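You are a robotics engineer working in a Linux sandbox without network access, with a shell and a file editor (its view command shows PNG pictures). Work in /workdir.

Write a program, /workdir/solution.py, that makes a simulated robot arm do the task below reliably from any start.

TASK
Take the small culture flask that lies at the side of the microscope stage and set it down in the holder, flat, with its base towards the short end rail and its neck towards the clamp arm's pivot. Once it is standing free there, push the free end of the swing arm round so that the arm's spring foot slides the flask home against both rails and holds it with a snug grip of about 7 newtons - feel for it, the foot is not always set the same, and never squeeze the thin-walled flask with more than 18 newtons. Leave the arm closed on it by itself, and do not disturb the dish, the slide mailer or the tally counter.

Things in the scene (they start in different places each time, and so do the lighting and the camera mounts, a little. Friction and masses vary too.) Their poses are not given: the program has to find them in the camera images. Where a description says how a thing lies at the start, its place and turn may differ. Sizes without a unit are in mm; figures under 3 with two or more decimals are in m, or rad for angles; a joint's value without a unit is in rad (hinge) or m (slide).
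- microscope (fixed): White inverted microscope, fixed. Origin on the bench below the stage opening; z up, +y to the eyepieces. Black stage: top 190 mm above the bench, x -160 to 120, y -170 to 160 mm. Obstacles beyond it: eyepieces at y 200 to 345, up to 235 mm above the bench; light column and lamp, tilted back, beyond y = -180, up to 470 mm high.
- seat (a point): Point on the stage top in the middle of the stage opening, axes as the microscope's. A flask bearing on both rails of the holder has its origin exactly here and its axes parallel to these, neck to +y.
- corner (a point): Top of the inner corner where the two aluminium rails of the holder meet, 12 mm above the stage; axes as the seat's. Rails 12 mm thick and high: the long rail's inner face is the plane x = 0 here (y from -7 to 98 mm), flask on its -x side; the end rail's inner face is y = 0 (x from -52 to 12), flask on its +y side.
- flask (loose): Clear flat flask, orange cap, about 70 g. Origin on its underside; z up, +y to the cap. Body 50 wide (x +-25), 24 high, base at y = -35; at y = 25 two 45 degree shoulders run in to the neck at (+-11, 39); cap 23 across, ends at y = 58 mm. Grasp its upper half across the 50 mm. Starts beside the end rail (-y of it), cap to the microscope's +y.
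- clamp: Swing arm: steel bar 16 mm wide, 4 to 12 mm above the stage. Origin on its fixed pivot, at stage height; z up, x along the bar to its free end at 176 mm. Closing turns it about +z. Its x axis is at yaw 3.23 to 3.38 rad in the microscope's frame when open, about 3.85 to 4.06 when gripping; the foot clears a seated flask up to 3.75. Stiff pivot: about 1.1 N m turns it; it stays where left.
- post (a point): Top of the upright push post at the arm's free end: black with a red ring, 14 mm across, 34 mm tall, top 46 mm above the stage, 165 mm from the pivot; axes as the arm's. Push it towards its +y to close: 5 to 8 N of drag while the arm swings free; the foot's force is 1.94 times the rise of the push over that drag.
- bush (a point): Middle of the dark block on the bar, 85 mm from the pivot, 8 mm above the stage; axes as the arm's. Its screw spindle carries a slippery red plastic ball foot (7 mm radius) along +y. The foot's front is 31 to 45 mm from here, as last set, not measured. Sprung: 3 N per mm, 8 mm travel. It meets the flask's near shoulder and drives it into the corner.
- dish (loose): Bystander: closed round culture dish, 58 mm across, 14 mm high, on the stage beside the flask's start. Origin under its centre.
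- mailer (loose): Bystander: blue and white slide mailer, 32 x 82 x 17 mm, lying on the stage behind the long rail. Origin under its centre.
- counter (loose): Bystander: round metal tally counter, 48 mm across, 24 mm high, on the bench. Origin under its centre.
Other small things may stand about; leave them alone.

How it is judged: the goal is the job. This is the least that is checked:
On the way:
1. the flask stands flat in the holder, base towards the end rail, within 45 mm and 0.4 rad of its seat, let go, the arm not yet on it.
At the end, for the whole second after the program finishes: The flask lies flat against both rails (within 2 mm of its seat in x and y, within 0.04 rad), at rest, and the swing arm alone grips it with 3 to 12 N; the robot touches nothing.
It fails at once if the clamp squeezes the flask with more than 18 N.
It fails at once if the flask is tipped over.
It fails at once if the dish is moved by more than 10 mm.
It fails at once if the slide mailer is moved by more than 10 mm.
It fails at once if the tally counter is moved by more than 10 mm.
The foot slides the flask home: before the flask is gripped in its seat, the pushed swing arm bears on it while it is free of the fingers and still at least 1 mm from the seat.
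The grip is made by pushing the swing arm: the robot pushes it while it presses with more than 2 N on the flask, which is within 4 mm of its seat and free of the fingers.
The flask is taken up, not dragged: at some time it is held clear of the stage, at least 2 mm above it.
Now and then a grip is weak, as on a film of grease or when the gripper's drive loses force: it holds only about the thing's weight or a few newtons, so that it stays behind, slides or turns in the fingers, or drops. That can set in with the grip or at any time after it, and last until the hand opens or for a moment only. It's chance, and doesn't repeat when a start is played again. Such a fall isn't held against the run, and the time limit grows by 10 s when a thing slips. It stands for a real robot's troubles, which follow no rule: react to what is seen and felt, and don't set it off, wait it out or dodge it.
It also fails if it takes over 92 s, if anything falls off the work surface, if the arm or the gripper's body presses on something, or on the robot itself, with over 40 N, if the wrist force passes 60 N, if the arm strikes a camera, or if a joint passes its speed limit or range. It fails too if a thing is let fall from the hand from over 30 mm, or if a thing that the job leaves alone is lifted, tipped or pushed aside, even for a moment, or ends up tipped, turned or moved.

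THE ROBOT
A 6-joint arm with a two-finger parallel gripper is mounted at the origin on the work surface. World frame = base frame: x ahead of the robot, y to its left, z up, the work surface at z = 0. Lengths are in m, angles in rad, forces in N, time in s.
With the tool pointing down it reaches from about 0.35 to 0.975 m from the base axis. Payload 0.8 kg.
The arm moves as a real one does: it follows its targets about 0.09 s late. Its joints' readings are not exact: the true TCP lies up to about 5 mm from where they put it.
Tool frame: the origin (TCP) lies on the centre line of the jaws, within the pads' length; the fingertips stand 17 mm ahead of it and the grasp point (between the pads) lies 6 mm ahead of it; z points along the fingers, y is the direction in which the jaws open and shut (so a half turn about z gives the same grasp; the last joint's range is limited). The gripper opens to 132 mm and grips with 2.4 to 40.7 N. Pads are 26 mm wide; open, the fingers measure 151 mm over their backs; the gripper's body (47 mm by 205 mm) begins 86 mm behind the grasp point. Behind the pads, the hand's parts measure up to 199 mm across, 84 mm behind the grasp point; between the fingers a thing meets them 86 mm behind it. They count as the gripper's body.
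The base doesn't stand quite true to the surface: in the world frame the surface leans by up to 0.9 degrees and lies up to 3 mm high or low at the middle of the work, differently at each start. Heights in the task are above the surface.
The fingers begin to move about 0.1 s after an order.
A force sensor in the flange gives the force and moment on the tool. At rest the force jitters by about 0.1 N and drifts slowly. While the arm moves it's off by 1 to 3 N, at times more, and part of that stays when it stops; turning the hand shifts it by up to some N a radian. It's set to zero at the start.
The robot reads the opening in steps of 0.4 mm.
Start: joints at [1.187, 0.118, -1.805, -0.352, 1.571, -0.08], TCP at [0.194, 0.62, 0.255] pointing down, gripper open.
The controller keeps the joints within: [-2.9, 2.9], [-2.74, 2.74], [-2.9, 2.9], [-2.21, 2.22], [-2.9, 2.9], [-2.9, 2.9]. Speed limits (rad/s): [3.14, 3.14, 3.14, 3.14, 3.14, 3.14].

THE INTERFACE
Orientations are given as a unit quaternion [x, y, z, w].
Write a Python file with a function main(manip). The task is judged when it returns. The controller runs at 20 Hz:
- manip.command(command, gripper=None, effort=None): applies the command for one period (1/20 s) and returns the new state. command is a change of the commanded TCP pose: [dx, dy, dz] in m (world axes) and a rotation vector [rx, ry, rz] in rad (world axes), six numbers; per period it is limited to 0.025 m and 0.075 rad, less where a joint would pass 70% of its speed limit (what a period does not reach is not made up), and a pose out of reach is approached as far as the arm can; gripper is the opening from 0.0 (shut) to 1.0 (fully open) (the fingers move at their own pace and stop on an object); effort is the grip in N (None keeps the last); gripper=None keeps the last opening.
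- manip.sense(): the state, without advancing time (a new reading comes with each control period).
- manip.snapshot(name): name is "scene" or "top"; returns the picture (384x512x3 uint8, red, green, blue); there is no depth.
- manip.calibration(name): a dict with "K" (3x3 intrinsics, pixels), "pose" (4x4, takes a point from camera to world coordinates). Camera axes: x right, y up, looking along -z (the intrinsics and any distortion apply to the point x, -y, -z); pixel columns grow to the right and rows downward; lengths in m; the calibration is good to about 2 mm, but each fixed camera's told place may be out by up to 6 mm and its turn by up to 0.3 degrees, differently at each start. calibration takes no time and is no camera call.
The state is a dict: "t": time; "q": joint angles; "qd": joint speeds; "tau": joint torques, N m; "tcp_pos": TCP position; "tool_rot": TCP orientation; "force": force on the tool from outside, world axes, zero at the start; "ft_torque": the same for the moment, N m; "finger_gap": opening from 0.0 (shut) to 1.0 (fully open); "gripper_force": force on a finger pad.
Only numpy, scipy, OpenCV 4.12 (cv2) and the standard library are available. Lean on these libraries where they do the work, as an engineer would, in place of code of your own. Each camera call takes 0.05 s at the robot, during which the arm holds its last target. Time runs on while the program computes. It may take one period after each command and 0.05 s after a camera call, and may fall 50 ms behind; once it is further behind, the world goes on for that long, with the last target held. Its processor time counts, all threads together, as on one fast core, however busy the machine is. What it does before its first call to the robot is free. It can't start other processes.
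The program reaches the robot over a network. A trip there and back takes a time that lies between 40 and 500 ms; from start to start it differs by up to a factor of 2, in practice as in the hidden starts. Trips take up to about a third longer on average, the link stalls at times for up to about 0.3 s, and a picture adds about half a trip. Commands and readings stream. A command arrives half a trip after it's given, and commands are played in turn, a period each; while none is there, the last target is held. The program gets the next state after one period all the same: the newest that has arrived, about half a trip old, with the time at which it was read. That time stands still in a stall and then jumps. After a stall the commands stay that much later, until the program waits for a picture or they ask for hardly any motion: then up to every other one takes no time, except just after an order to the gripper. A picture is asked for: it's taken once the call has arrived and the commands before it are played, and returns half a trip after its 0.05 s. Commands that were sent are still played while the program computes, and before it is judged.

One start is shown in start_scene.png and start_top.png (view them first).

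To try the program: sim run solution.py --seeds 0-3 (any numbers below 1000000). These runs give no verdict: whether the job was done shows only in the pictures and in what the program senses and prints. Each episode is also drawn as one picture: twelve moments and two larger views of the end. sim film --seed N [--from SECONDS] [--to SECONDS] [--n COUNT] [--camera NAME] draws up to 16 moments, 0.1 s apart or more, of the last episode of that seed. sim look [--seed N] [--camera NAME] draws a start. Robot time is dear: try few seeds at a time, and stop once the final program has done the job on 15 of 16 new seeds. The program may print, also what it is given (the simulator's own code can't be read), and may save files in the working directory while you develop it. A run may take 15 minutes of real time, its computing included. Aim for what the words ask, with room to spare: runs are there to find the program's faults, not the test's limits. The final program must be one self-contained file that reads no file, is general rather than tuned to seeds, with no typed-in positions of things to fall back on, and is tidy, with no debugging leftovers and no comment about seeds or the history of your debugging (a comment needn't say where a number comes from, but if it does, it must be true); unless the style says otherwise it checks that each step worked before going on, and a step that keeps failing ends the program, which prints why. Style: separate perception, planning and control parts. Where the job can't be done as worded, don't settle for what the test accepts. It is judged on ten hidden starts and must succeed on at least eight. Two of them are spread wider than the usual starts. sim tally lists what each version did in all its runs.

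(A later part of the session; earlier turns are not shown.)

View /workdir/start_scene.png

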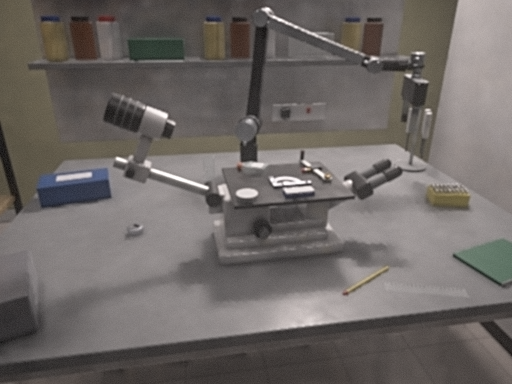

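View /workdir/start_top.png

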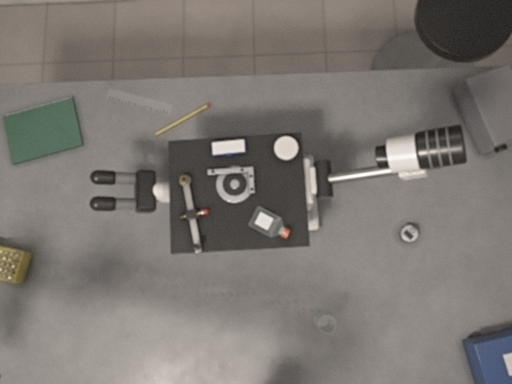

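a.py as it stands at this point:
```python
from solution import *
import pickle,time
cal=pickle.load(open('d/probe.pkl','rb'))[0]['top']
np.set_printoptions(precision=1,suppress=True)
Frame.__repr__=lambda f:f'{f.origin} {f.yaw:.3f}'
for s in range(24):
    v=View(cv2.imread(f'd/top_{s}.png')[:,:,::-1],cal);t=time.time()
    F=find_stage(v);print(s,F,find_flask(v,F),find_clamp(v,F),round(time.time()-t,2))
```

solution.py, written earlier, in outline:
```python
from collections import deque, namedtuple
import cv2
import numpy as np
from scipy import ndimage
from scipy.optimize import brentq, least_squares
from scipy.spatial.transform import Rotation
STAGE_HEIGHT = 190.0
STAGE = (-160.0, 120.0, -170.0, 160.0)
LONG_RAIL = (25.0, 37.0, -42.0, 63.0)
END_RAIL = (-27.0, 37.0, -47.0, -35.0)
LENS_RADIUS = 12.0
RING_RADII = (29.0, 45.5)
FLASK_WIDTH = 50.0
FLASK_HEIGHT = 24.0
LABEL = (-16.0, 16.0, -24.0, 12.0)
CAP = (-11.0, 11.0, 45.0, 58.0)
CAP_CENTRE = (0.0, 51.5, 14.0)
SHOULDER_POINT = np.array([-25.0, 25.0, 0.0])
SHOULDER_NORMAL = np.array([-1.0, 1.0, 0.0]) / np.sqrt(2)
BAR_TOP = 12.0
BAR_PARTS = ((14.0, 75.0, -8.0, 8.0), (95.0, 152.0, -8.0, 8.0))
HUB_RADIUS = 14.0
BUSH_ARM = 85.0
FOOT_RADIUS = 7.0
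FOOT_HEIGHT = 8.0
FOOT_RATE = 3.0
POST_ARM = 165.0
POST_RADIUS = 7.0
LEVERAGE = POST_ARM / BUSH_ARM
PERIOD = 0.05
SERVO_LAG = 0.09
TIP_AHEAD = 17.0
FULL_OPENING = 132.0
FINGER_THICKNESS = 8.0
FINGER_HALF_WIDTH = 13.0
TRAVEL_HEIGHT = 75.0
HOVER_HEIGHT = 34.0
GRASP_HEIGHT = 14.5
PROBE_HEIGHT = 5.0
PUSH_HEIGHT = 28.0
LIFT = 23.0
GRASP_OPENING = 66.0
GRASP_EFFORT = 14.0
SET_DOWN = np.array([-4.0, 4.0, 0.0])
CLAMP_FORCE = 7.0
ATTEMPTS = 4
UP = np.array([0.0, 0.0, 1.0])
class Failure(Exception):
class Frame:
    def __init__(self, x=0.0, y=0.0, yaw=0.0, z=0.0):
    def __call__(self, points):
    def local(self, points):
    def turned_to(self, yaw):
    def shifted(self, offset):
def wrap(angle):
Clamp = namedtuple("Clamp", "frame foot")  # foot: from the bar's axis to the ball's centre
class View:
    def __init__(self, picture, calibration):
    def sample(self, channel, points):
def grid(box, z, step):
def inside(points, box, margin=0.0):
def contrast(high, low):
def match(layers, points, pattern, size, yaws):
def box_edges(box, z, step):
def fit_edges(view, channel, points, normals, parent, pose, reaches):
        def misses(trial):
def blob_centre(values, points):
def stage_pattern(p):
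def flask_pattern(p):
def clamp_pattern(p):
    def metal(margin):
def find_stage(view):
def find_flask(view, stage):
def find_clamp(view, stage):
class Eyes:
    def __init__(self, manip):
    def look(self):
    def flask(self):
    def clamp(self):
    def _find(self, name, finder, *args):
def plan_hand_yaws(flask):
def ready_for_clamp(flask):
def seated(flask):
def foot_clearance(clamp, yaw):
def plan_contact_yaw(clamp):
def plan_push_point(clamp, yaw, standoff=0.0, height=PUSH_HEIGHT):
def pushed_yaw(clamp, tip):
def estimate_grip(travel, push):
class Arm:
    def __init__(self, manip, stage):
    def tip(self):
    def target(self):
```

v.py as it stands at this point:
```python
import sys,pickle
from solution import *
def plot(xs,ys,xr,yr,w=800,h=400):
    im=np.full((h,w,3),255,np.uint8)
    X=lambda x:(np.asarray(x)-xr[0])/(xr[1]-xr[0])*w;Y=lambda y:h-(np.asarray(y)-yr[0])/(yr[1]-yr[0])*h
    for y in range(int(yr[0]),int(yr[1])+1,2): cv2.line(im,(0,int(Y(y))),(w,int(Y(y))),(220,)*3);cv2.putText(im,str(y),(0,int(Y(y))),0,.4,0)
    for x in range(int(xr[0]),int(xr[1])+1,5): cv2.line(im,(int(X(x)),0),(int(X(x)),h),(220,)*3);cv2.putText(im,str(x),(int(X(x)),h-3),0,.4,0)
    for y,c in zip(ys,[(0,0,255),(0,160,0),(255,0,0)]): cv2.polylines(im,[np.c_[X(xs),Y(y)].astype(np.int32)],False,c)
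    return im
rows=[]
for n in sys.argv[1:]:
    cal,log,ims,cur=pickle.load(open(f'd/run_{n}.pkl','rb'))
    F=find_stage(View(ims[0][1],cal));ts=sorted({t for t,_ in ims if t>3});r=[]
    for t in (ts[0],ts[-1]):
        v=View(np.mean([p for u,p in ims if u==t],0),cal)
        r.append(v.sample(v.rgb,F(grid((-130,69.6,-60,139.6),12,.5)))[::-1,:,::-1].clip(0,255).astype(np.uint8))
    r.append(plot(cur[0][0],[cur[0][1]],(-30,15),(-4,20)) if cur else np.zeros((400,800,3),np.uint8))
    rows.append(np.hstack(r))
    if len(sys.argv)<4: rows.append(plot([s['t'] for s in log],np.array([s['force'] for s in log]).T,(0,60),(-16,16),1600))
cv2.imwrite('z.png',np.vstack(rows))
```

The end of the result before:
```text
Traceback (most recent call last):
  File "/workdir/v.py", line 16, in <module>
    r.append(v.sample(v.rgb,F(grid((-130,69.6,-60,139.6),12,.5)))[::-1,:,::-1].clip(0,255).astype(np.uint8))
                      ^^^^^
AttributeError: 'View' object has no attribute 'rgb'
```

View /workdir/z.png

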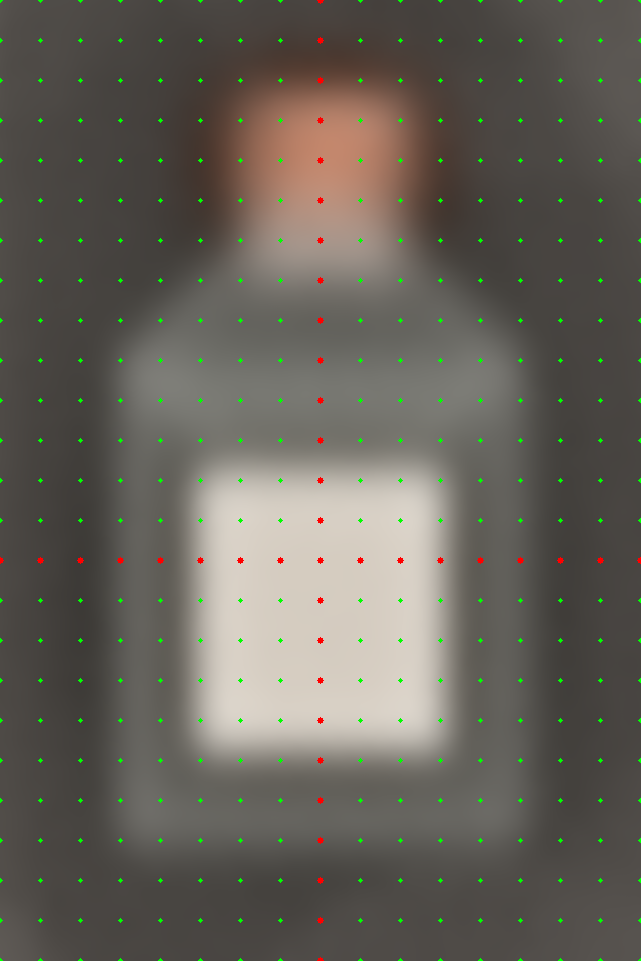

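```bash
cd /workdir; sed -i 's/v=View(np.mean(\[p for u,p in ims if u==t\],0),cal)/rgb=np.mean([p for u,p in ims if u==t],0).astype(np.float32);v=View(rgb,cal)/; s/v.rgb/rgb/' v.py; python3 v.py 358958 357265
```

View /workdir/z.png

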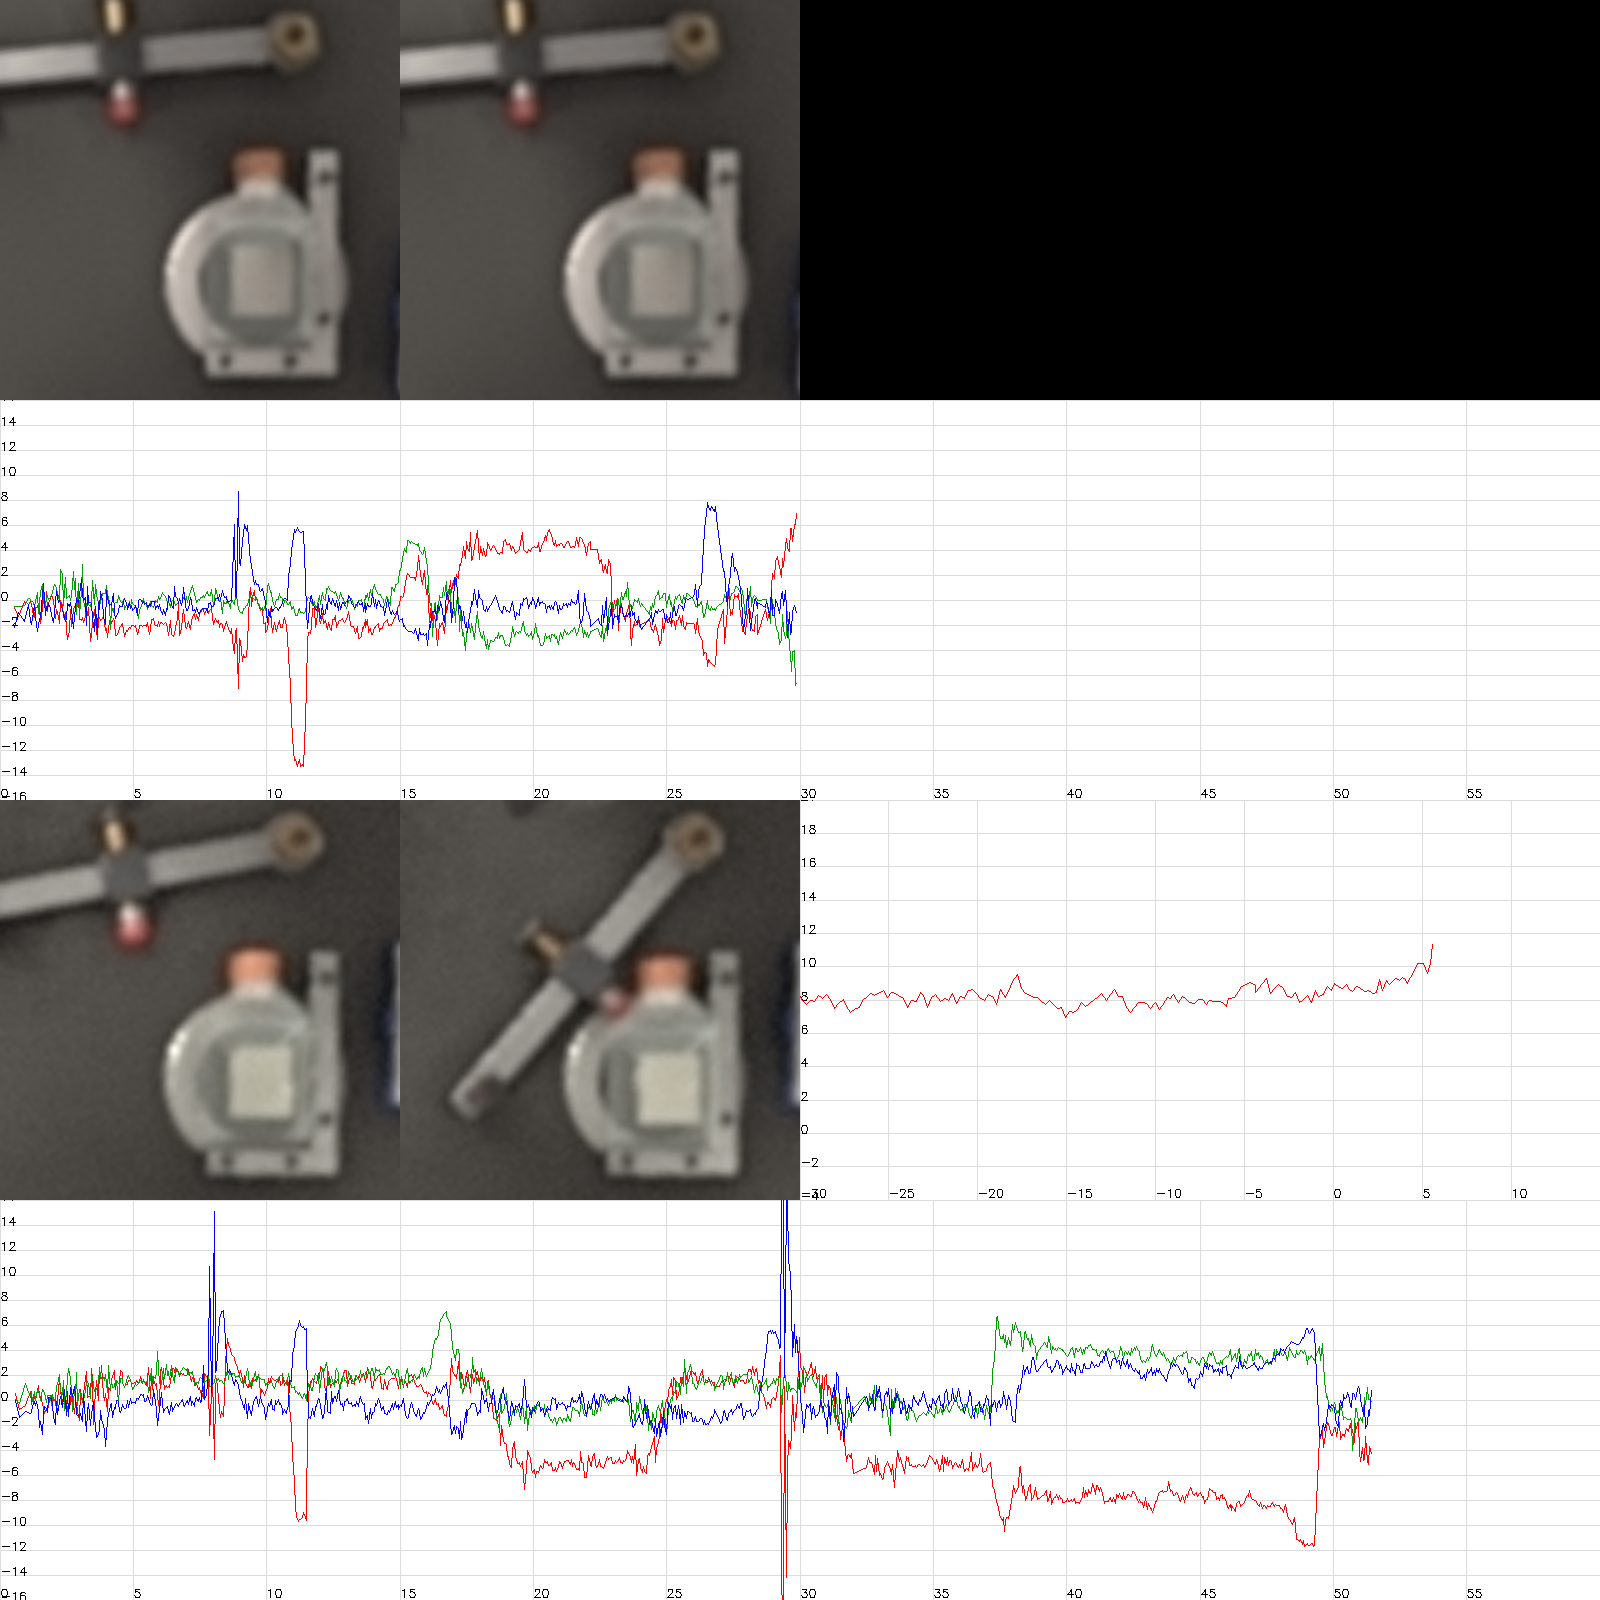

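```bash
cd /workdir; cat > l.py <<'E'
import sys,pickle,numpy as np
np.set_printoptions(precision=1,suppress=True,linewidth=200)
cal,log,ims,cur=pickle.load(open(f'd/run_{sys.argv[1]}.pkl','rb'))
a,b,k=float(sys.argv[2]),float(sys.argv[3]),int(sys.argv[4])
for i in range(0,len(log)-1,k):
    s=log[i]
    if a<s['t']<b: print(s['tag'][:5],round(s['t'],2),s['tgt'],log[i+1]['tip'],s['force'],round(s['finger_gap']*132,1),round(s['gripper_force'],1))
E
python3 l.py 357265 7.6 8.8 2;echo; python3 l.py 357265 10.6 11.6 2;echo;python3 l.py 357265 15.6 17 2;echo; python3 l.py 357265 20 28.3 5;echo; python3 l.py 357265 28.3 30.3 1; echo; python3 l.py 357265 36 47 10;  python3 l.py 357265 47 50 2;echo; python3 l.py 358958 26 28 2
cat > a.py <<'E'
from solution import *
import pickle
for n in (358958,357265):
  cal,log,ims,cur=pickle.load(open(f'd/run_{n}.pkl','rb'))
  stage=find_stage(View(ims[0][1],cal));view=View(ims[-1][1],cal)
  top = grid(STAGE, FLASK_HEIGHT, 3.0)
  layers = [view.sample(view.log_grey, stage(top)),view.sample(view.warmth, stage(grid(STAGE, CAP_CENTRE[2], 3.0)))]
  print(match(layers, top, flask_pattern, 72, np.arange(-np.pi, np.pi, np.pi / 36)))
E
python3 a.py
```

```text
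regis 7.67 [-0. 30.  7.] [ 0.6 29.3  9.6] [2.1 1.4 0. ] 0.4 0.0
regis 7.78 [-0.  30.   5.9] [ 1.1 29.3  9.5] [2.  1.5 1.3] 0.4 0.0
regis 7.87 [-0.  30.   4.7] [ 1.6 29.3  9.4] [-2.8  1.1 10.7] 0.4 7.0
regis 7.97 [-0.  30.   4.7] [ 2.  29.3  9.5] [1.9 1.3 1.8] 0.4 0.6
regis 8.07 [-0.  30.   4.7] [ 2.4 29.3  9.4] [0.9 2.  2.2] 0.4 0.1
regis 8.18 [-0.  30.   4.7] [ 2.4 29.3  0. ] [0.2 1.7 5.3] 0.4 2.2
regis 8.28 [ 0.5 30.  -2.3] [ 2.4 29.3 -0. ] [-1.4  1.5  6.7] 0.4 3.5
regis 8.38 [ 1.5 30.   2.6] [ 2.4 29.3 -0.1] [-1.3  1.3  7.2] 0.4 3.5
regis 8.47 [ 2. 30.  5.] [ 2.4 29.3 -0. ] [3.1 1.7 4.7] 0.4 2.4
regis 8.57 [ 2. 30.  5.] [ 1.2 29.3 -0.1] [4.4 1.7 2.2] 0.4 1.5
regis 8.68 [ 2. 30.  5.] [ 0.6 29.2 -0.1] [3.7 1.9 2.1] 0.4 1.3
regis 8.78 [ 2. 30.  5.] [ 0.3 29.3 -0.1] [3.4 2.1 1.2] 0.4 1.1

regis 10.68 [22.3 30.   5. ] [20.5 30.   5. ] [ 1.2  1.4 -0.8] 0.4 0.0
regis 10.78 [23.4 30.   5. ] [21.6 29.9  5. ] [ 1.2  1.5 -0.6] 0.4 0.0
regis 10.87 [24.5 30.   5. ] [22.4 29.9  5. ] [-0.5  1.7  1.5] 0.4 1.3
regis 10.97 [25.6 30.   5. ] [22.5 29.9  4.9] [-4.4  1.   3.7] 0.4 3.2
regis 11.07 [25.6 30.   5. ] [22.5 30.   4.9] [-8.6  0.6  5.5] 0.4 5.3
regis 11.18 [25.6 30.   5. ] [22.5 30.   4.9] [-9.7  0.4  5.9] 0.4 5.8
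regis 11.26 [25.6 30.   5. ] [17.  30.   4.9] [-9.5  0.4  5.9] 0.4 5.8
regis 11.38 [17. 30.  5.] [17.  29.9  4.9] [-9.   0.4  5.8] 0.4 5.8
regis 11.47 [11.9 30.   5. ] [17.  30.   4.9] [-9.6 -0.1  5.7] 0.4 5.8
regis 11.57 [11.  29.6  5. ] [17. 30.  5.] [ 0.5  1.3 -1.4] 0.4 0.7

regis 15.68 [ 11.  -34.6   5. ] [ 10.6 -32.9   4.6] [ 1.1  1.9 -0.7] 0.4 0.0
regis 15.78 [ 11.  -35.7   5. ] [ 10.6 -33.4   4.5] [ 1.3  2.3 -1.5] 0.4 0.0
regis 15.88 [ 11.  -36.8   5. ] [ 10.7 -33.3   4.6] [ 0.7  1.8 -1. ] 0.4 0.0
regis 15.97 [ 11.  -37.9   5. ] [ 10.8 -33.4   4.5] [ 0.7  1.9 -0.6] 0.4 0.1
regis 16.07 [ 11.  -39.1   5. ] [ 10.8 -33.4   4.6] [ 0.6  2.2 -0.5] 0.4 0.5
regis 16.18 [ 11.  -40.2   5. ] [ 10.8 -33.4   4.6] [0.2 3.  0.1] 0.4 0.9
regis 16.27 [ 11. -41.   5.] [ 10.8 -33.4   4.6] [-0.3  4.4  0.4] 0.4 1.3
regis 16.38 [ 11. -41.   5.] [ 10.8 -33.5   4.6] [-0.4  4.8  1.1] 0.4 1.9
regis 16.48 [ 11. -41.   5.] [ 10.7 -33.5   4.6] [-0.8  5.9  0.8] 0.4 2.4
regis 16.57 [ 11. -41.   5.] [ 10.7 -22.    4.6] [-0.4  6.6  0.9] 0.4 2.6
regis 16.68 [ 10.6 -27.    5. ] [ 10.8 -22.    4.7] [-1.3  6.9  1. ] 0.4 2.7
regis 16.76 [  9.8 -21.3   5. ] [ 10.8 -22.    4.7] [-1.1  6.8  1.2] 0.4 2.7
regis 16.88 [  9.1 -16.7   5. ] [ 10.8 -22.    4.7] [ 1.7  6.1 -1.8] 0.4 2.2
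regis 16.98 [  9.  -16.    5.9] [ 10.4 -22.    4.8] [ 2.4  4.1 -2.6] 0.4 1.3

trans 20.23 [-78.4 -96.4  34. ] [-78.4 -96.7  34.2] [-5.5 -0.5 -0.2] 66.0 0.0
trans 20.47 [-78.4 -96.4  34. ] [-78.3 -96.7  34.3] [-5.  -1.  -1.1] 66.0 0.0
trans 20.73 [-78.4 -96.4  34. ] [-78.2 -96.8  34.4] [-5.6 -1.8  0.2] 66.0 0.0
trans 20.98 [-78.4 -96.4  34. ] [-78.3 -96.7  34.2] [-4.9 -1.4 -0.4] 66.0 0.0
trans 21.23 [-78.4 -96.4  34. ] [-78.3 -96.8  33.9] [-4.8 -1.7 -0.8] 66.0 0.0
trans 21.48 [-78.4 -96.4  28.9] [-78.3 -96.9  32.7] [-5.3 -0.6  0.2] 66.0 0.0
trans 21.73 [-78.4 -96.4  23.8] [-78.5 -96.8  27.3] [-5.7 -1.3  0.5] 66.0 0.0
trans 21.98 [-78.4 -96.4  18.7] [-78.4 -96.7  22.2] [-6.2 -1.3 -1.3] 66.0 0.0
trans 22.23 [-78.4 -96.4  14.5] [-78.4 -96.8  17.1] [-4.6 -1.1  0. ] 66.0 0.0
trans 22.48 [-78.4 -96.4  14.5] [-78.4 -96.6  14.5] [-4.7 -0.3  0. ] 66.0 0.0
trans 22.73 [-78.4 -96.4  14.5] [-78.3 -96.7  14.6] [-4.8 -0.2 -0.1] 65.7 0.0
trans 22.96 [-78.4 -96.4  14.5] [-78.5 -96.7  14.3] [-5.   0.1  0.1] 50.0 13.9
trans 23.23 [-78.4 -96.4  14.5] [-78.5 -96.6  14.3] [-4.6  0.  -0. ] 50.0 13.9
trans 23.48 [-78.4 -96.4  21.9] [-78.5 -96.6  14.3] [-4.7 -0.  -0.1] 50.0 13.9
trans 23.71 [-78.4 -96.4  34.6] [-82.9 -95.5  15.5] [-4.5 -0.8 -2.1] 50.0 13.9
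trans 23.98 [-77.7 -95.5  37.5] [-78.8 -96.6  35.1] [-4.7  0.3 -1.1] 50.0 13.9
trans 24.23 [-70.4 -85.7  37.5] [-77.3 -94.8  38.3] [-5.9 -0.5 -1.5] 50.0 13.9
trans 24.48 [-56.6 -67.1  37.5] [-67.6 -82.8  41.9] [-3.5 -1.  -2.1] 50.0 13.9
trans 24.72 [-39.4 -43.8  37.5] [-53.  -63.9  42.1] [-2.9 -0.7 -1.7] 50.0 13.9
trans 24.98 [-22.6 -21.1  37.5] [-34.9 -39.5  42.2] [ 0.  -2.8 -2.7] 50.0 13.9
trans 25.23 [-9.9 -4.  37.5] [-18.9 -17.7  42.2] [ 0.4 -0.  -1.6] 50.0 13.9
trans 25.47 [-4.2  3.8 37.5] [-8.3 -0.3 42.2] [ 0.9  0.9 -1. ] 50.0 13.9
trans 25.73 [-4.   4.  37.5] [-4.5  7.4 41. ] [ 1.8  0.5 -1.4] 50.0 13.9
trans 25.98 [-4.   4.  37.5] [-4.4  1.9 38. ] [ 2.3  1.3 -1.7] 50.0 13.9
trans 26.22 [-4.   4.  37.5] [-4.2  3.  37.2] [ 1.7  1.6 -1.6] 50.0 13.9
trans 26.47 [-4.   4.  37.5] [-3.7  2.8 37.9] [ 1.4  1.6 -1.9] 50.0 13.9
trans 26.73 [-4.   4.  34.6] [-3.7  2.7 37.8] [ 1.4  1.3 -1.5] 50.0 13.9
trans 26.98 [-4.   4.  31.8] [-1.9  2.6 36.9] [ 1.1  1.7 -1.6] 50.0 13.9
trans 27.23 [-4.   4.  28.2] [-1.7  2.8 34.4] [ 1.6  1.7 -1.5] 50.0 13.9
trans 27.48 [-4.   4.  24.6] [-3.4  3.  28. ] [ 1.5  1.4 -1.1] 50.0 13.9
trans 27.72 [-4.  4. 21.] [-3.9  3.1 23.9] [ 1.7  2.1 -0.7] 50.0 13.9
trans 27.98 [-4.   4.  17.5] [-4.   3.1 20.1] [ 1.4  2.  -0.9] 50.0 13.9
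trans 28.23 [-4.   4.  13.9] [-4.   3.5 16.5] [ 2.7  1.6 -1.3] 50.0 13.9

trans 28.32 [-4.   4.  12.4] [-4.   3.8 15.1] [ 2.4  1.  -1.2] 50.0 13.9
trans 28.35 [-4.   4.  11.7] [-4.   3.8 14.7] [ 2.5  1.2 -0.8] 50.0 13.9
trans 28.43 [-4.  4. 11.] [-4.   3.9 13.6] [ 1.3  0.4 -0.7] 50.0 13.9
trans 28.47 [-4.   4.  10.3] [-3.8  3.8 13.5] [1.5 0.8 0.5] 50.0 13.9
trans 28.52 [-4.   4.   9.6] [-3.2  3.9 13.5] [1.2 1.4 0.9] 50.0 13.9
trans 28.57 [-4.   4.   8.9] [-3.   4.  13.4] [0.6 0.9 1.1] 50.0 13.9
trans 28.62 [-4.   4.   8.5] [-2.6  3.9 13.5] [0.4 1.2 2.1] 50.0 13.9
trans 28.68 [-4.   4.   8.5] [-2.2  3.9 13.4] [0.1 1.3 3. ] 50.0 14.0
trans 28.73 [-4.   4.   8.5] [-2.   4.  13.2] [-0.7  1.7  4. ] 50.0 14.0
trans 28.77 [-4.   4.   8.5] [-1.8  4.  13.1] [-0.2  0.8  5. ] 49.6 14.0
trans 28.82 [-4.   4.   8.5] [-1.7  4.1 13.1] [-0.2  1.1  5.5] 49.6 14.0
trans 28.88 [-4.   4.   8.5] [-1.7  4.1 13.1] [-0.6  1.2  5.6] 49.6 14.0
trans 28.93 [-4.   4.   8.5] [-1.6  4.1 13.1] [-0.1  1.3  5.3] 49.6 14.0
trans 28.98 [-4.   4.   9.2] [-1.6  4.1 13.1] [0.1 1.3 5.5] 49.6 14.0
trans 29.02 [-4.   4.  10.8] [-1.6  4.1 13.1] [0.2 1.7 5.3] 49.6 14.0
trans 29.07 [-4.   4.  12.4] [-1.6  4.1 13.1] [-0.1  1.3  5.5] 49.6 14.0
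trans 29.12 [-4.   4.  13.1] [-1.6  4.1 13.1] [0.3 1.7 5.2] 49.6 14.0
let_g 29.18 [-4.   4.  13.1] [-1.6  4.1 13.1] [1.3 1.5 4.8] 49.6 14.0
let_g 29.23 [-4.   4.  13.1] [-1.7  4.1 13.1] [2.5 2.  4.1] 49.6 14.0
let_g 29.27 [-4.   4.  13.1] [-1.8  4.1 13.1] [3.6 1.8 4.2] 49.6 14.0
let_g 29.32 [-4.   4.  13.1] [-3.9  4.2 11.6] [-15.3  -1.   24.3] 53.0 14.9
let_g 29.38 [-4.   4.  13.1] [-3.8  4.  11.6] [-24.    1.5  40. ] 60.1 25.7
let_g 29.43 [-4.   4.  13.1] [-3.8  5.4 12.2] [1.1 2.2 1.8] 63.8 0.0
let_g 29.48 [-4.   4.  13.1] [-4.7  5.4 11.5] [-14.2   1.3  23.3] 64.9 12.3
let_g 29.52 [-4.   4.  13.1] [-3.1  6.2 11.5] [-5.6  0.1 17. ] 65.7 10.6
let_g 29.57 [-4.   4.  13.1] [-4.2  6.4 11.6] [-3.2  1.4 11.2] 66.0 6.6
let_g 29.62 [-4.   4.  13.1] [-4.2  6.4 11.6] [-3.9  0.6 10.1] 66.0 5.8
let_g 29.68 [-4.   4.  13.1] [-4.3  6.4 11.6] [-2.8  1.   7.6] 66.0 4.6
let_g 29.72 [-4.   4.  13.1] [-4.3  6.4 11.6] [0.4 0.9 3.4] 66.0 1.7
park 29.77 [-4.  4. 14.] [-4.3  6.4 11.6] [-2.4  0.9  6. ] 66.0 3.5
park 29.82 [-4.   4.  16.6] [-4.3  6.4 11.6] [-1.   0.8  3.8] 66.0 2.3
park 29.88 [-4.   4.  20.9] [-4.3  6.4 11.7] [-1.4  0.7  5.1] 66.0 3.1
park 29.92 [-4.   4.  26.4] [-4.3  6.4 11.7] [0.7 0.5 4.5] 66.0 2.4
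park 29.98 [-4.   4.  33.1] [-4.7  6.6 11.8] [5.  2.1 1.6] 66.0 1.5
park 30.02 [-4.   4.  40.3] [-7.6  6.5 12.3] [2.6 0.8 0.1] 66.0 0.4
park 30.07 [-4.   4.  47.8] [-10.7   6.1  13.4] [ 2.4  1.5 -1.1] 66.0 0.0
park 30.12 [-4.  4. 55.] [-11.4   6.1  18.2] [ 1.9  2.7 -2.6] 66.0 0.0
park 30.18 [-4.   4.  61.6] [-9.5  6.1 27.9] [ 0.6  2.5 -1.9] 66.0 0.0
park 30.23 [-4.   4.  67.2] [-7.   6.  39.5] [ 2.2  2.  -0.3] 66.0 0.0
park 30.27 [-4.   4.  71.5] [-5.8  5.8 49.2] [ 1.9  1.5 -0.4] 66.0 0.0

push_ 36.33 [-149.3  109.9   28. ] [-150.6  110.    27.7] [-5.6 -0.9 -0.1] 0.4 0.0
push_ 36.83 [-148.8  103.1   28. ] [-150.   109.2   26.9] [-5.7 -1.  -1. ] 0.4 0.0
push_ 37.33 [-146.5   86.8   28. ] [-148.9  103.1   26.8] [-7.6  4.6 -0.3] 0.4 3.1
push_ 37.81 [-141.1   65.9   28. ] [-146.2   84.8   26.7] [-9.5  5.   0.3] 0.4 3.6
push_ 38.33 [-133.2   46.4   28. ] [-140.4   63.9   26.5] [-7.4  3.8  1.9] 0.4 3.5
push_ 38.83 [-126.2   33.3   28. ] [-133.    46.3   26.2] [-7.   4.3  2.6] 0.4 3.5
push_ 39.33 [-123.6   29.1   28. ] [-129.9   40.3   26.2] [-8.   5.1  2.6] 0.4 3.5
push_ 39.83 [-122.4   27.2   28. ] [-128.3   37.5   26.1] [-8.   4.   2.4] 0.4 3.4
push_ 40.33 [-121.1   25.4   28. ] [-127.    35.5   26.1] [-8.2  4.2  2. ] 0.4 3.4
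push_ 40.83 [-119.8   23.5   28. ] [-125.8   33.6   26.1] [-7.2  4.4  2.5] 0.4 3.4
push_ 41.33 [-118.5   21.7   28. ] [-124.5   31.7   26. ] [-7.5  4.   3. ] 0.4 3.4
push_ 41.82 [-117.2   19.8   28. ] [-123.2   29.9   26. ] [-8.2  3.3  3.4] 0.4 3.4
push_ 42.33 [-115.8   18.    28. ] [-121.8   28.    26. ] [-7.6  3.8  2.6] 0.4 3.4
push_ 42.83 [-114.5   16.2   28. ] [-120.5   26.2   25.9] [-8.2  3.   1.7] 0.4 3.4
push_ 43.33 [-113.1   14.5   28. ] [-119.1   24.4   25.9] [-8.1  3.7  1.9] 0.4 3.4
push_ 43.83 [-111.6   12.7   28. ] [-117.7   22.6   25.9] [-6.5  3.3  2.2] 0.4 3.4
push_ 44.33 [-110.2   11.    28. ] [-116.3   20.8   25.9] [-7.6  3.4  2. ] 0.4 3.4
push_ 44.83 [-108.7    9.3   28. ] [-114.8   19.1   25.9] [-7.5  3.3  1.6] 0.4 3.4
push_ 45.33 [-107.2    7.6   28. ] [-113.4   17.4   25.8] [-7.6  3.5  2.4] 0.4 3.4
push_ 45.83 [-105.7    5.9   28. ] [-111.9   15.7   25.8] [-7.6  2.8  2.1] 0.4 3.4
push_ 46.33 [-104.2    4.2   28. ] [-110.4   14.    25.8] [-9.   3.7  2.8] 0.4 3.4
push_ 46.83 [-102.6    2.6   28. ] [-108.8   12.4   25.7] [-7.7  3.6  2.6] 0.4 3.4
push_ 47.02 [-102.    2.   28.] [-108.2   11.7   25.7] [-8.   3.3  3. ] 0.4 3.4
push_ 47.12 [-101.6    1.6   28. ] [-107.9   11.4   25.7] [-8.1  3.6  2.7] 0.4 3.5
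push_ 47.23 [-101.3    1.3   28. ] [-107.6   11.1   25.7] [-8.5  3.4  2.7] 0.4 3.5
push_ 47.33 [-101.    1.   28.] [-107.3   10.8   25.7] [-8.7  3.4  2.5] 0.4 3.5
push_ 47.42 [-100.7    0.7   28. ] [-107.1   10.5   25.7] [-8.5  2.9  2.8] 0.4 3.6
push_ 47.52 [-100.4    0.4   28. ] [-106.8   10.2   25.7] [-8.5  3.3  3. ] 0.4 3.6
push_ 47.62 [-100.     0.1   28. ] [-106.4    9.9   25.7] [-8.5  3.   3.1] 0.4 3.6
push_ 47.73 [-99.7  -0.3  28. ] [-106.1    9.6   25.7] [-8.2  3.2  3.3] 0.4 3.6
push_ 47.83 [-99.4  -0.6  28. ] [-105.9    9.3   25.7] [-8.4  3.1  3.4] 0.4 3.7
push_ 47.92 [-99.1  -0.9  28. ] [-105.6    9.1   25.7] [-8.4  3.6  3.7] 0.4 3.8
push_ 48.02 [-98.8  -1.2  28. ] [-105.4    8.9   25.6] [-8.7  3.9  4.1] 0.4 4.0
push_ 48.12 [-98.4  -1.5  28. ] [-105.1    8.6   25.6] [-9.   3.5  4. ] 0.4 4.1
push_ 48.21 [-98.1  -1.8  28. ] [-104.9    8.4   25.6] [-8.4  3.8  4. ] 0.4 4.2
push_ 48.32 [-97.8  -2.1  28. ] [-104.6    8.1   25.6] [-9.4  3.6  4.3] 0.4 4.3
push_ 48.42 [-97.4  -2.5  28. ] [-104.4    7.9   25.6] [-9.8  3.9  4.7] 0.4 4.4
push_ 48.52 [-97.1  -2.8  28. ] [-104.1    7.6   25.6] [-9.4  3.4  4.6] 0.4 4.5
push_ 48.62 [-96.8  -3.1  28. ] [-103.9    7.4   25.5] [-11.1   3.9   4.4] 0.4 4.6
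push_ 48.72 [-96.8  -3.1  28. ] [-103.6    7.2   25.6] [-11.3   3.7   4.5] 0.4 4.7
push_ 48.83 [-96.8  -3.1  28. ] [-103.4    6.9   25.5] [-11.6   3.9   5. ] 0.4 4.9
push_ 48.92 [-96.8  -3.1  28. ] [-103.1    6.7   25.5] [-11.7   4.    5.2] 0.4 5.0
push_ 49.02 [-96.8  -3.1  28. ] [-103.     6.6   25.5] [-11.5   2.9   5.7] 0.4 5.0
push_ 49.12 [-97.5  -2.5  28. ] [-103.     6.5   25.5] [-11.7   3.3   5.3] 0.4 5.0
push_ 49.23 [-99.5  -1.   28. ] [-103.     6.5   25.5] [-11.5   3.4   5.7] 0.4 5.0
push_ 49.31 [-102.3    1.2   28. ] [-103.     6.6   25.5] [-11.6   3.2   5.4] 0.4 5.0
push_ 49.31 [-105.3    3.6   28. ] [-103.     6.6   25.5] [-11.6   3.2   5.4] 0.4 5.0
push_ 49.52 [-107.8    5.5   28. ] [-103.1    5.4   25.4] [-3.   3.1 -2.9] 0.4 1.8
push_ 49.62 [-109.2    6.6   28. ] [-104.2    4.4   26.3] [-3.8  2.9 -1.9] 0.4 1.6
park 49.73 [-109.4    6.7   28.8] [-106.3    2.5   28.1] [-2.2  0.2 -1.7] 0.4 1.0
park 49.83 [-109.4    6.7   34.9] [-107.8    1.3   29.3] [-1.9 -0.3 -0.4] 0.4 0.4
park 49.92 [-109.4    6.7   45.4] [-108.5    0.8   29.9] [-2.9 -0.6 -0.4] 0.4 0.2

trans 26.04 [-4.   4.  12.4] [-2.2 -0.5 15. ] [-1.9 -0.1  0.5] 49.6 14.0
trans 26.14 [-4.  4. 11.] [-1.7 -0.3 14.8] [-1.5 -0.6 -0.5] 49.6 14.0
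trans 26.23 [-4.   4.   9.6] [-1.4 -0.2 14.7] [-2.8 -0.4  1.1] 49.6 14.0
trans 26.33 [-4.   4.   8.5] [-0.8 -0.1 14.7] [-3.3 -0.7  3.1] 49.6 14.0
trans 26.43 [-4.   4.   8.5] [-0.   0.  14.6] [-4.2 -1.3  5.6] 49.6 14.0
trans 26.52 [-4.   4.   8.5] [ 0.6  0.1 14.5] [-5.3 -0.1  7.8] 49.6 14.0
trans 26.64 [-4.   4.   8.5] [ 0.8  0.2 14.5] [-5.  -0.8  7.2] 49.6 14.0
trans 26.73 [-4.   4.  10.6] [ 0.8  0.2 14.5] [-5.2 -0.7  7.4] 49.6 14.0
trans 26.84 [-4.  4. 14.] [ 0.8  0.2 14.5] [-5.1 -0.8  7.5] 49.6 14.0
let_g 26.92 [-4.   4.  14.5] [ 0.8  0.1 14.5] [-2.4 -0.5  5.9] 49.6 14.0
let_g 26.92 [-4.   4.  14.5] [ 0.8  0.1 14.5] [-2.4 -0.5  5.9] 49.6 14.0
let_g 27.13 [-4.   4.  14.5] [-2.3  0.4 12.2] [-0.8 -0.1  2.3] 58.9 0.0
let_g 27.23 [-4.   4.  14.5] [-3.1  0.2 12.3] [-1.7  0.1  0.1] 65.3 0.0
let_g 27.33 [-4.   4.  14.5] [-2.5  0.7 12.1] [0.9 1.2 1. ] 66.0 0.0
let_g 27.44 [-4.   4.  14.5] [-2.8  0.3 12. ] [-1.   0.5  3.3] 66.0 1.8
park 27.54 [-4.   4.  15.4] [-2.8  0.3 12.1] [0.5 0.7 2.3] 66.0 1.1
park 27.64 [-4.   4.  22.1] [-2.9  0.3 12.1] [0.2 1.  2.2] 66.0 1.3
park 27.73 [-4.  4. 34.] [-3.7 -0.  12.2] [-0.5  0.7  1.4] 66.0 1.0
park 27.84 [-4.   4.  48.4] [-7.8 -2.6 13.8] [-2.5  0.7 -1.2] 66.0 0.0
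park 27.94 [-4.   4.  61.9] [-6.3 -2.5 27. ] [-2.7 -1.5 -1.2] 66.0 0.0
(1.0934433937072754, [np.float64(86.0), np.float64(-35.0), np.float64(-0.1745329251994363)])
(1.0389491319656372, [np.float64(2.0), np.float64(1.0), np.float64(-3.552713678800501e-15)])
```

```bash
cd /workdir; python3 l.py 358958 4 26.2 4; echo; python3 l.py 357265 32 36.5 4
```

```text
find_ 4.13 None None [-1.5 -2.3 -0.4] 132.1 0.0
regis 4.34 [-0. 30. 75.] [ 2.7 35.8 85.1] [-2.8 -0.2 -1.4] 132.1 0.0
regis 4.53 [-0. 30. 75.] [ 3.  37.9 85.1] [-2.1 -0.1 -0.5] 103.0 0.0
regis 4.74 [-0. 30. 75.] [ 2.7 39.7 85. ] [-2.4 -0.5 -0.2] 60.4 0.0
regis 4.94 [-0. 30. 75.] [ 2.2 41.4 85.1] [-2.   0.1 -0.5] 19.4 0.0
regis 5.14 [-0. 30. 75.] [ 1.6 43.1 85.1] [-2.7 -0.7 -1.2] 0.4 0.0
regis 5.34 [-0. 30. 75.] [ 1.7 42.8 85.1] [-2.1 -0.2 -0.3] 0.4 0.0
regis 5.54 [-0. 30. 75.] [ 1.8 42.6 85.1] [-1.8 -0.8 -0.6] 0.4 0.0
regis 5.74 [-0. 30. 75.] [ 1.8 42.6 85.1] [-1.5 -0.6 -0.1] 0.4 0.0
regis 5.93 [-0. 30. 75.] [ 1.7 42.8 85.1] [-1.7  0.2 -0.7] 0.4 0.0
regis 6.14 [-0. 30. 75.] [ 1.7 42.7 85.1] [-2.   0.5 -0.8] 0.4 0.0
regis 6.33 [ 1.5 40.8 77.5] [ 2.2 42.1 85.1] [-2.8 -0.1  0.3] 0.4 0.0
regis 6.54 [ 0.8 36.1 50.5] [ 5.7 42.6 78.4] [-2.7 -0.2  1.1] 0.4 0.0
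regis 6.74 [ 0.2 31.3 23.5] [ 3.2 34.  44.8] [-2.8  0.   0.1] 0.4 0.0
regis 6.94 [-0. 30. 16.] [ 2.1 28.6 21. ] [-2.1 -0.1 -0.3] 0.4 0.0
regis 7.13 [-0. 30. 16.] [ 2.7 26.7 17.8] [-2.4  0.7  0.2] 0.4 0.0
regis 7.33 [-0. 30. 16.] [ 2.  25.7 16.5] [-1.6  0.2 -1. ] 0.4 0.0
regis 7.53 [-0. 30. 16.] [ 1.8 25.4 16.1] [-1.   0.2 -0.8] 0.4 0.0
regis 7.73 [-0.  30.  14.9] [ 1.7 25.3 16. ] [-0.8  0.6 -0.7] 0.4 0.0
regis 7.93 [-0.  30.  12.6] [ 1.6 25.4 14.9] [-0.7  0.8 -0.6] 0.4 0.0
regis 8.14 [-0.  30.  10.4] [ 1.5 25.5 12.2] [-1.8  0.3  0.2] 0.4 0.0
regis 8.33 [-0.  30.   8.1] [ 1.6 25.4  9.9] [-2.  -1.1  0.7] 0.4 0.0
regis 8.52 [-0.  30.   5.9] [ 1.6 25.3  7.8] [-2.   0.1 -0.2] 0.4 0.0
regis 8.74 [-0.  30.   3.6] [ 2.3 25.4  6.7] [-3.9 -0.3  4. ] 0.4 2.2
regis 8.93 [-0.  30.   3.1] [ 3.4 25.7  6.7] [-7.1 -0.8  8.7] 0.4 5.0
regis 9.13 [ 0.2 30.  -2.8] [ 3.6 25.7 -0.1] [-4.4 -0.7  5.3] 0.4 2.8
regis 9.34 [ 2. 30.  5.] [ 3.5 25.7 -0. ] [0.4 0.2 4. ] 0.4 2.0
regis 9.54 [ 2. 30.  5.] [ 2.  25.3  0.1] [0.7 0.1 1.2] 0.4 1.2
regis 9.73 [ 2. 30.  5.] [ 1.6 25.2  0.1] [-0.5 -0.3  0.8] 0.4 0.8
regis 9.94 [ 4.3 30.   5. ] [ 1.3 25.   0.2] [-1.8 -0.4 -0.2] 0.4 0.0
regis 10.13 [ 6.5 30.   5. ] [ 4.5 25.5  4.5] [-0.7  0.6 -1.4] 0.4 0.0
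regis 10.34 [ 8.8 30.   5. ] [ 8.3 25.3  7.4] [-2.2 -0.3 -0.6] 0.4 0.0
regis 10.53 [11. 30.  5.] [10.6 25.1  5.8] [-2.2  0.2 -0.6] 0.4 0.0
regis 10.74 [13.3 30.   5. ] [13.2 25.3  5.2] [-2.  -0.2  0.1] 0.4 0.0
regis 10.94 [14.9 30.   5. ] [14.1 25.3  5. ] [-9.7 -0.8  4. ] 0.4 3.7
regis 11.14 [14.9 30.   5. ] [14.1 25.3  5. ] [-13.3  -1.2   5.8] 0.4 5.3
regis 11.33 [13.4 30.   5. ] [17.  25.3  5. ] [-13.1  -1.    5.5] 0.4 5.3
regis 11.54 [11.  28.4  5. ] [16.9 25.3  5.1] [-3.2  0.1 -2.3] 0.4 0.5
regis 11.73 [11.  17.2  5. ] [16.  22.7  6.6] [-0.7 -0.4 -0.2] 0.4 0.0
regis 11.93 [11.   2.3  5. ] [13.7  9.1  5.5] [-0.3 -0.  -0.4] 0.4 0.0
regis 12.13 [11.  -6.6  5. ] [12.9 -5.8  5.3] [-1.9  0.1 -1.2] 0.4 0.0
regis 12.33 [11. -7.  5.] [ 13.3 -14.6   5.3] [-1.8  1.1  0.4] 0.4 0.0
regis 12.54 [11. -7.  5.] [ 13.2 -13.9   5.2] [-1.6  0.5 -0.4] 0.4 0.0
regis 12.74 [11. -7.  5.] [ 12.8 -11.9   5.2] [-1.6  0.1 -0.2] 0.4 0.0
regis 12.93 [11. -7.  5.] [ 12.5 -10.6   5.2] [-1.8 -0.3 -0.4] 0.4 0.0
regis 13.13 [11. -7.  5.] [12.1 -8.8  5.2] [-2.  -0.   0.1] 0.4 0.0
regis 13.33 [11. -7.  5.] [12.1 -9.   5.2] [-2.7 -0.4 -0.6] 0.4 0.0
regis 13.54 [11.  -9.3  5. ] [12.1 -9.1  5.2] [-3.   0.  -0.3] 0.4 0.0
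regis 13.72 [ 11.  -11.5   5. ] [ 11.7 -11.2   4.6] [-2.2  0.  -1. ] 0.4 0.0
regis 13.93 [ 11.  -13.8   5. ] [ 12.2 -15.3   5. ] [-2.8  0.3 -0.3] 0.4 0.0
regis 14.13 [ 11. -16.   5.] [ 12.6 -18.6   5.1] [-2.   0.7 -0.7] 0.4 0.0
regis 14.34 [ 11.  -18.3   5. ] [ 12.6 -21.3   5. ] [-2.3  0.2 -0.6] 0.4 0.0
regis 14.53 [ 11.  -20.5   5. ] [ 12.6 -23.5   5.1] [-1.6  0.2  0. ] 0.4 0.0
regis 14.73 [ 11.  -22.8   5. ] [ 12.6 -25.    5.1] [-1.9  1.  -0.8] 0.4 0.0
regis 14.94 [ 11. -25.   5.] [ 12.5 -25.    5.2] [-0.5  1.4 -1.5] 0.4 0.9
regis 15.14 [ 11.  -27.3   5. ] [ 12.5 -25.1   5.3] [ 0.3  3.7 -2.1] 0.4 1.8
regis 15.33 [ 11.  -27.3   5. ] [ 12.4 -25.1   5.4] [ 2.   4.8 -2.6] 0.4 2.5
regis 15.53 [ 10.3 -21.3   5. ] [ 12.4 -22.    5.4] [ 1.8  4.5 -2.6] 0.4 2.5
regis 15.73 [  9.  -16.    5.9] [ 12.2 -22.    5.4] [ 2.9  4.1 -2.3] 0.4 1.9
regis 15.93 [  9.  -16.   24.8] [  9.6 -22.    6.8] [ 2.4  4.2 -2.9] 0.4 1.7
regis 16.13 [  9.  -16.   55.2] [  7.8 -33.3  26. ] [-1.1 -0.3 -2.2] 0.4 0.0
regis 16.33 [  9.  -16.   74.1] [  9.6 -32.8  58.4] [-1.7 -0.2 -0.6] 0.4 0.0
trans 16.53 [  3.1 -20.4  75. ] [ 10.6 -25.6  74.4] [-2.1  0.2 -0.1] 0.4 0.0
trans 16.73 [-20.7 -38.1  75. ] [  8.  -25.6  79.8] [-0.5  1.5  0.6] 17.9 0.0
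trans 16.94 [-54.  -62.8  75. ] [-16.7 -40.1  81.1] [ 0.6 -1.1 -1.8] 59.3 0.0
trans 17.13 [-84.  -85.1  75. ] [-48.  -63.2  82. ] [ 2.1 -0.1  1.7] 66.0 0.0
trans 17.34 [-99.2 -96.5  75. ] [-79.1 -87.6  82.5] [ 3.6 -2.8 -1.7] 66.0 0.0
trans 17.53 [-99.9 -97.   67.9] [ -93.8 -100.6   82.8] [ 4.2 -2.2 -2.6] 66.0 0.0
trans 17.73 [-99.9 -97.   46. ] [ -97.5 -101.6   73.1] [ 3.2 -2.3 -0.4] 66.0 0.0
trans 17.93 [-99.9 -97.   34. ] [-99.  -99.9  48.2] [ 4.3 -2.   0.7] 66.0 0.0
trans 18.13 [-99.9 -97.   34. ] [ -99.  -100.8   34.2] [ 4.1 -2.5 -0.7] 66.0 0.0
trans 18.33 [-99.9 -97.   34. ] [ -98.3 -101.3   34.2] [ 4.4 -3.9 -0.8] 66.0 0.0
trans 18.54 [-99.9 -97.   34. ] [ -98.3 -101.5   34.1] [ 4.3 -3.2  0.1] 66.0 0.0
trans 18.74 [-99.9 -97.   34. ] [ -98.3 -101.6   34.2] [ 3.6 -3.1 -0.8] 66.0 0.0
trans 18.94 [-99.9 -97.   34. ] [ -98.2 -101.6   34.2] [ 4.8 -3.6 -0.6] 66.0 0.0
trans 19.14 [-99.9 -97.   34. ] [ -98.2 -101.6   34.2] [ 4.3 -3.2 -0.8] 66.0 0.0
trans 19.33 [-99.9 -97.   34. ] [ -98.2 -101.6   34.3] [ 3.7 -2.6 -1.5] 66.0 0.0
trans 19.53 [-99.9 -97.   29.9] [ -98.  -101.7   33.5] [ 4.6 -2.6 -0.3] 66.0 0.0
trans 19.74 [-99.9 -97.   25.8] [ -98.4 -101.6   28.7] [ 3.8 -2.8  0.2] 66.0 0.0
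trans 19.93 [-99.9 -97.   21.7] [ -98.4 -101.6   24.9] [ 4.1 -2.5 -0.4] 66.0 0.0
trans 20.14 [-99.9 -97.   17.6] [ -98.3 -101.6   20.7] [ 4.2 -2.9 -0.2] 66.0 0.0
trans 20.34 [-99.9 -97.   14.5] [ -98.3 -101.6   16.6] [ 4.5 -3.6 -0.1] 66.0 0.0
trans 20.53 [-99.9 -97.   14.5] [ -98.4 -101.6   14.4] [ 5.4 -3.  -0.5] 66.0 0.0
trans 20.74 [-99.9 -97.   14.5] [ -98.3 -101.6   14.5] [ 4.4 -2.8 -0.8] 66.0 0.0
trans 20.94 [-99.9 -97.   14.5] [ -98.3 -101.4   14.4] [ 4.4 -3.5 -1.1] 49.6 14.0
trans 21.14 [-99.9 -97.   14.5] [ -98.4 -101.4   14.4] [ 4.2 -2.8 -0.3] 49.6 14.0
trans 21.33 [-99.9 -97.   14.5] [ -98.4 -101.4   14.4] [ 4.7 -2.7 -0.3] 49.6 14.0
trans 21.53 [-99.9 -97.   19.5] [ -98.4 -101.4   14.4] [ 4.2 -2.2 -0.2] 49.6 14.0
trans 21.73 [-99.9 -97.   30.1] [-101.5 -101.3   14.8] [ 5.  -2.  -1.1] 49.6 14.0
trans 21.93 [-99.9 -97.   37.2] [-100.  -101.3   27.9] [ 4.4 -2.5  0.5] 49.6 14.0
trans 22.14 [-97.2 -94.2  37.5] [ -98.7 -101.3   36.4] [ 4.7 -2.7 -1.7] 49.6 14.0
trans 22.15 [-85.9 -82.2  37.5] [ -98.7 -101.3   36.5] [ 4.  -2.5 -2.1] 49.6 14.0
trans 22.54 [-67.8 -63.2  37.5] [-92.2 -98.9  37.9] [ 3.2 -3.  -2.1] 49.6 14.0
trans 22.74 [-46.6 -40.9  37.5] [-77.  -85.3  38. ] [ 2.2 -2.   0.2] 49.6 14.0
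trans 22.94 [-26.4 -19.6  37.5] [-57.  -63.8  38. ] [ 1.  -0.1 -0.3] 49.6 14.0
trans 23.14 [-11.3  -3.7  37.5] [-35.7 -41.2  37.9] [ 0.1 -0.1 -1.2] 49.6 14.0
trans 23.33 [-4.3  3.7 37.5] [-18.1 -20.6  37.9] [-0.8  0.1 -0.8] 49.6 14.0
trans 23.54 [-4.   4.  37.5] [-6.8 -2.  37.8] [-0.9  1.4 -1.4] 49.6 14.0
trans 23.73 [-4.   4.  37.5] [-2.5 -1.8 37.7] [-2.5 -0.7 -1.2] 49.6 14.0
trans 23.94 [-4.   4.  37.5] [-2.6 -0.6 37.6] [-1.6  0.1 -1.4] 49.6 14.0
trans 24.06 [-4.   4.  36.1] [-2.6 -0.6 37.5] [-2.  -0.3 -2.3] 49.6 14.0
trans 24.34 [-4.   4.  35.4] [-2.1 -0.5 37.3] [-1.5 -1.1 -1.5] 49.6 14.0
trans 24.5 [-4.   4.  32.5] [-1.4 -0.4 37.1] [-2.6 -0.6 -1.6] 49.6 14.0
trans 24.73 [-4.   4.  29.6] [ 0.   0.  36.6] [-3.6  0.  -0.9] 49.6 14.0
trans 24.94 [-4.   4.  26.8] [-0.8 -0.1 32.4] [-1.6  0.6 -1.7] 49.6 14.0
trans 25.14 [-4.   4.  23.9] [-1.8 -0.4 27.9] [-1.7 -0.4 -1. ] 49.6 14.0
trans 25.33 [-4.  4. 21.] [-2.3 -0.4 24.5] [-2.4  0.3 -1.2] 49.6 14.0
trans 25.54 [-4.   4.  18.2] [-2.4 -0.4 21.4] [-2.  -0.1 -0.5] 49.6 14.0
trans 25.74 [-4.   4.  15.3] [-2.4 -0.4 18.5] [-1.8  0.5  0.1] 49.6 14.0
trans 25.78 [-4.   4.  13.2] [-2.4 -0.4 17.9] [-1.9  0.5  0.1] 49.6 14.0
trans 26.14 [-4.  4. 11.] [-1.7 -0.3 14.8] [-1.5 -0.6 -0.5] 49.6 14.0

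appro 32.52 [-113.   193.3   75. ] [-109.7  199.7   75.9] [-5.  -0.3  0.1] 66.0 0.0
appro 32.72 [-124.7  167.3   75. ] [-116.5  190.6   74.9] [-5.3 -0.3  0.4] 36.9 0.0
appro 32.92 [-139.2  134.9   75. ] [-128.2  158.4   75.8] [-4.7  0.3  0.3] 1.9 0.0
appro 33.12 [-149.   112.9   75. ] [-141.9  126.    75.6] [-6.3 -0.3 -0.7] 0.4 0.0
appro 33.33 [-150.4  109.9   71.6] [-148.3  103.8   75.5] [-5.1 -1.7  0.9] 0.4 0.0
appro 33.52 [-150.4  109.9   55.4] [-150.9  109.4   70. ] [-7.  -0.6  0.2] 0.4 0.0
appro 33.72 [-150.4  109.9   52. ] [-151.7  108.6   54. ] [-5.   0.  -0.2] 0.4 0.0
appro 33.92 [-150.4  109.9   52. ] [-150.   107.    52.5] [-5.9 -0.5 -0.2] 0.4 0.0
appro 34.12 [-150.4  109.9   52. ] [-150.2  108.1   52. ] [-5.2 -0.5 -0.4] 0.4 0.0
appro 34.32 [-150.4  109.9   52. ] [-150.4  109.4   51.8] [-5.2 -1.5 -0.1] 0.4 0.0
appro 34.52 [-150.4  109.9   52. ] [-150.6  109.8   51.8] [-5.2 -1.3 -0.1] 0.4 0.0
appro 34.73 [-150.4  109.9   52. ] [-150.6  109.9   51.8] [-5.2 -1.2 -0.4] 0.4 0.0
appro 34.92 [-150.4  109.9   52. ] [-150.6  109.9   51.7] [-4.6 -1.  -0.8] 0.4 0.0
appro 35.12 [-150.4  109.9   48.2] [-150.3  110.    51.7] [-4.8 -0.5 -0. ] 0.4 0.0
appro 35.33 [-150.4  109.9   43.1] [-149.8  110.1   47.8] [-4.5 -1.2 -0.4] 0.4 0.0
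appro 35.52 [-150.4  109.9   37.9] [-150.1  110.1   42.1] [-4.6 -0.8  0.4] 0.4 0.0
appro 35.72 [-150.4  109.9   32.8] [-150.3  110.1   36.9] [-5.5 -0.4  0.9] 0.4 0.0
appro 35.92 [-150.4  109.9   28. ] [-150.4  110.    31.5] [-5.4 -0.6  0.9] 0.4 0.0
appro 36.12 [-150.4  109.9   28. ] [-150.8  110.    27.6] [-5.3 -1.  -0.8] 0.4 0.0
push_ 36.33 [-149.3  109.9   28. ] [-150.6  110.    27.7] [-5.6 -0.9 -0.1] 0.4 0.0
```

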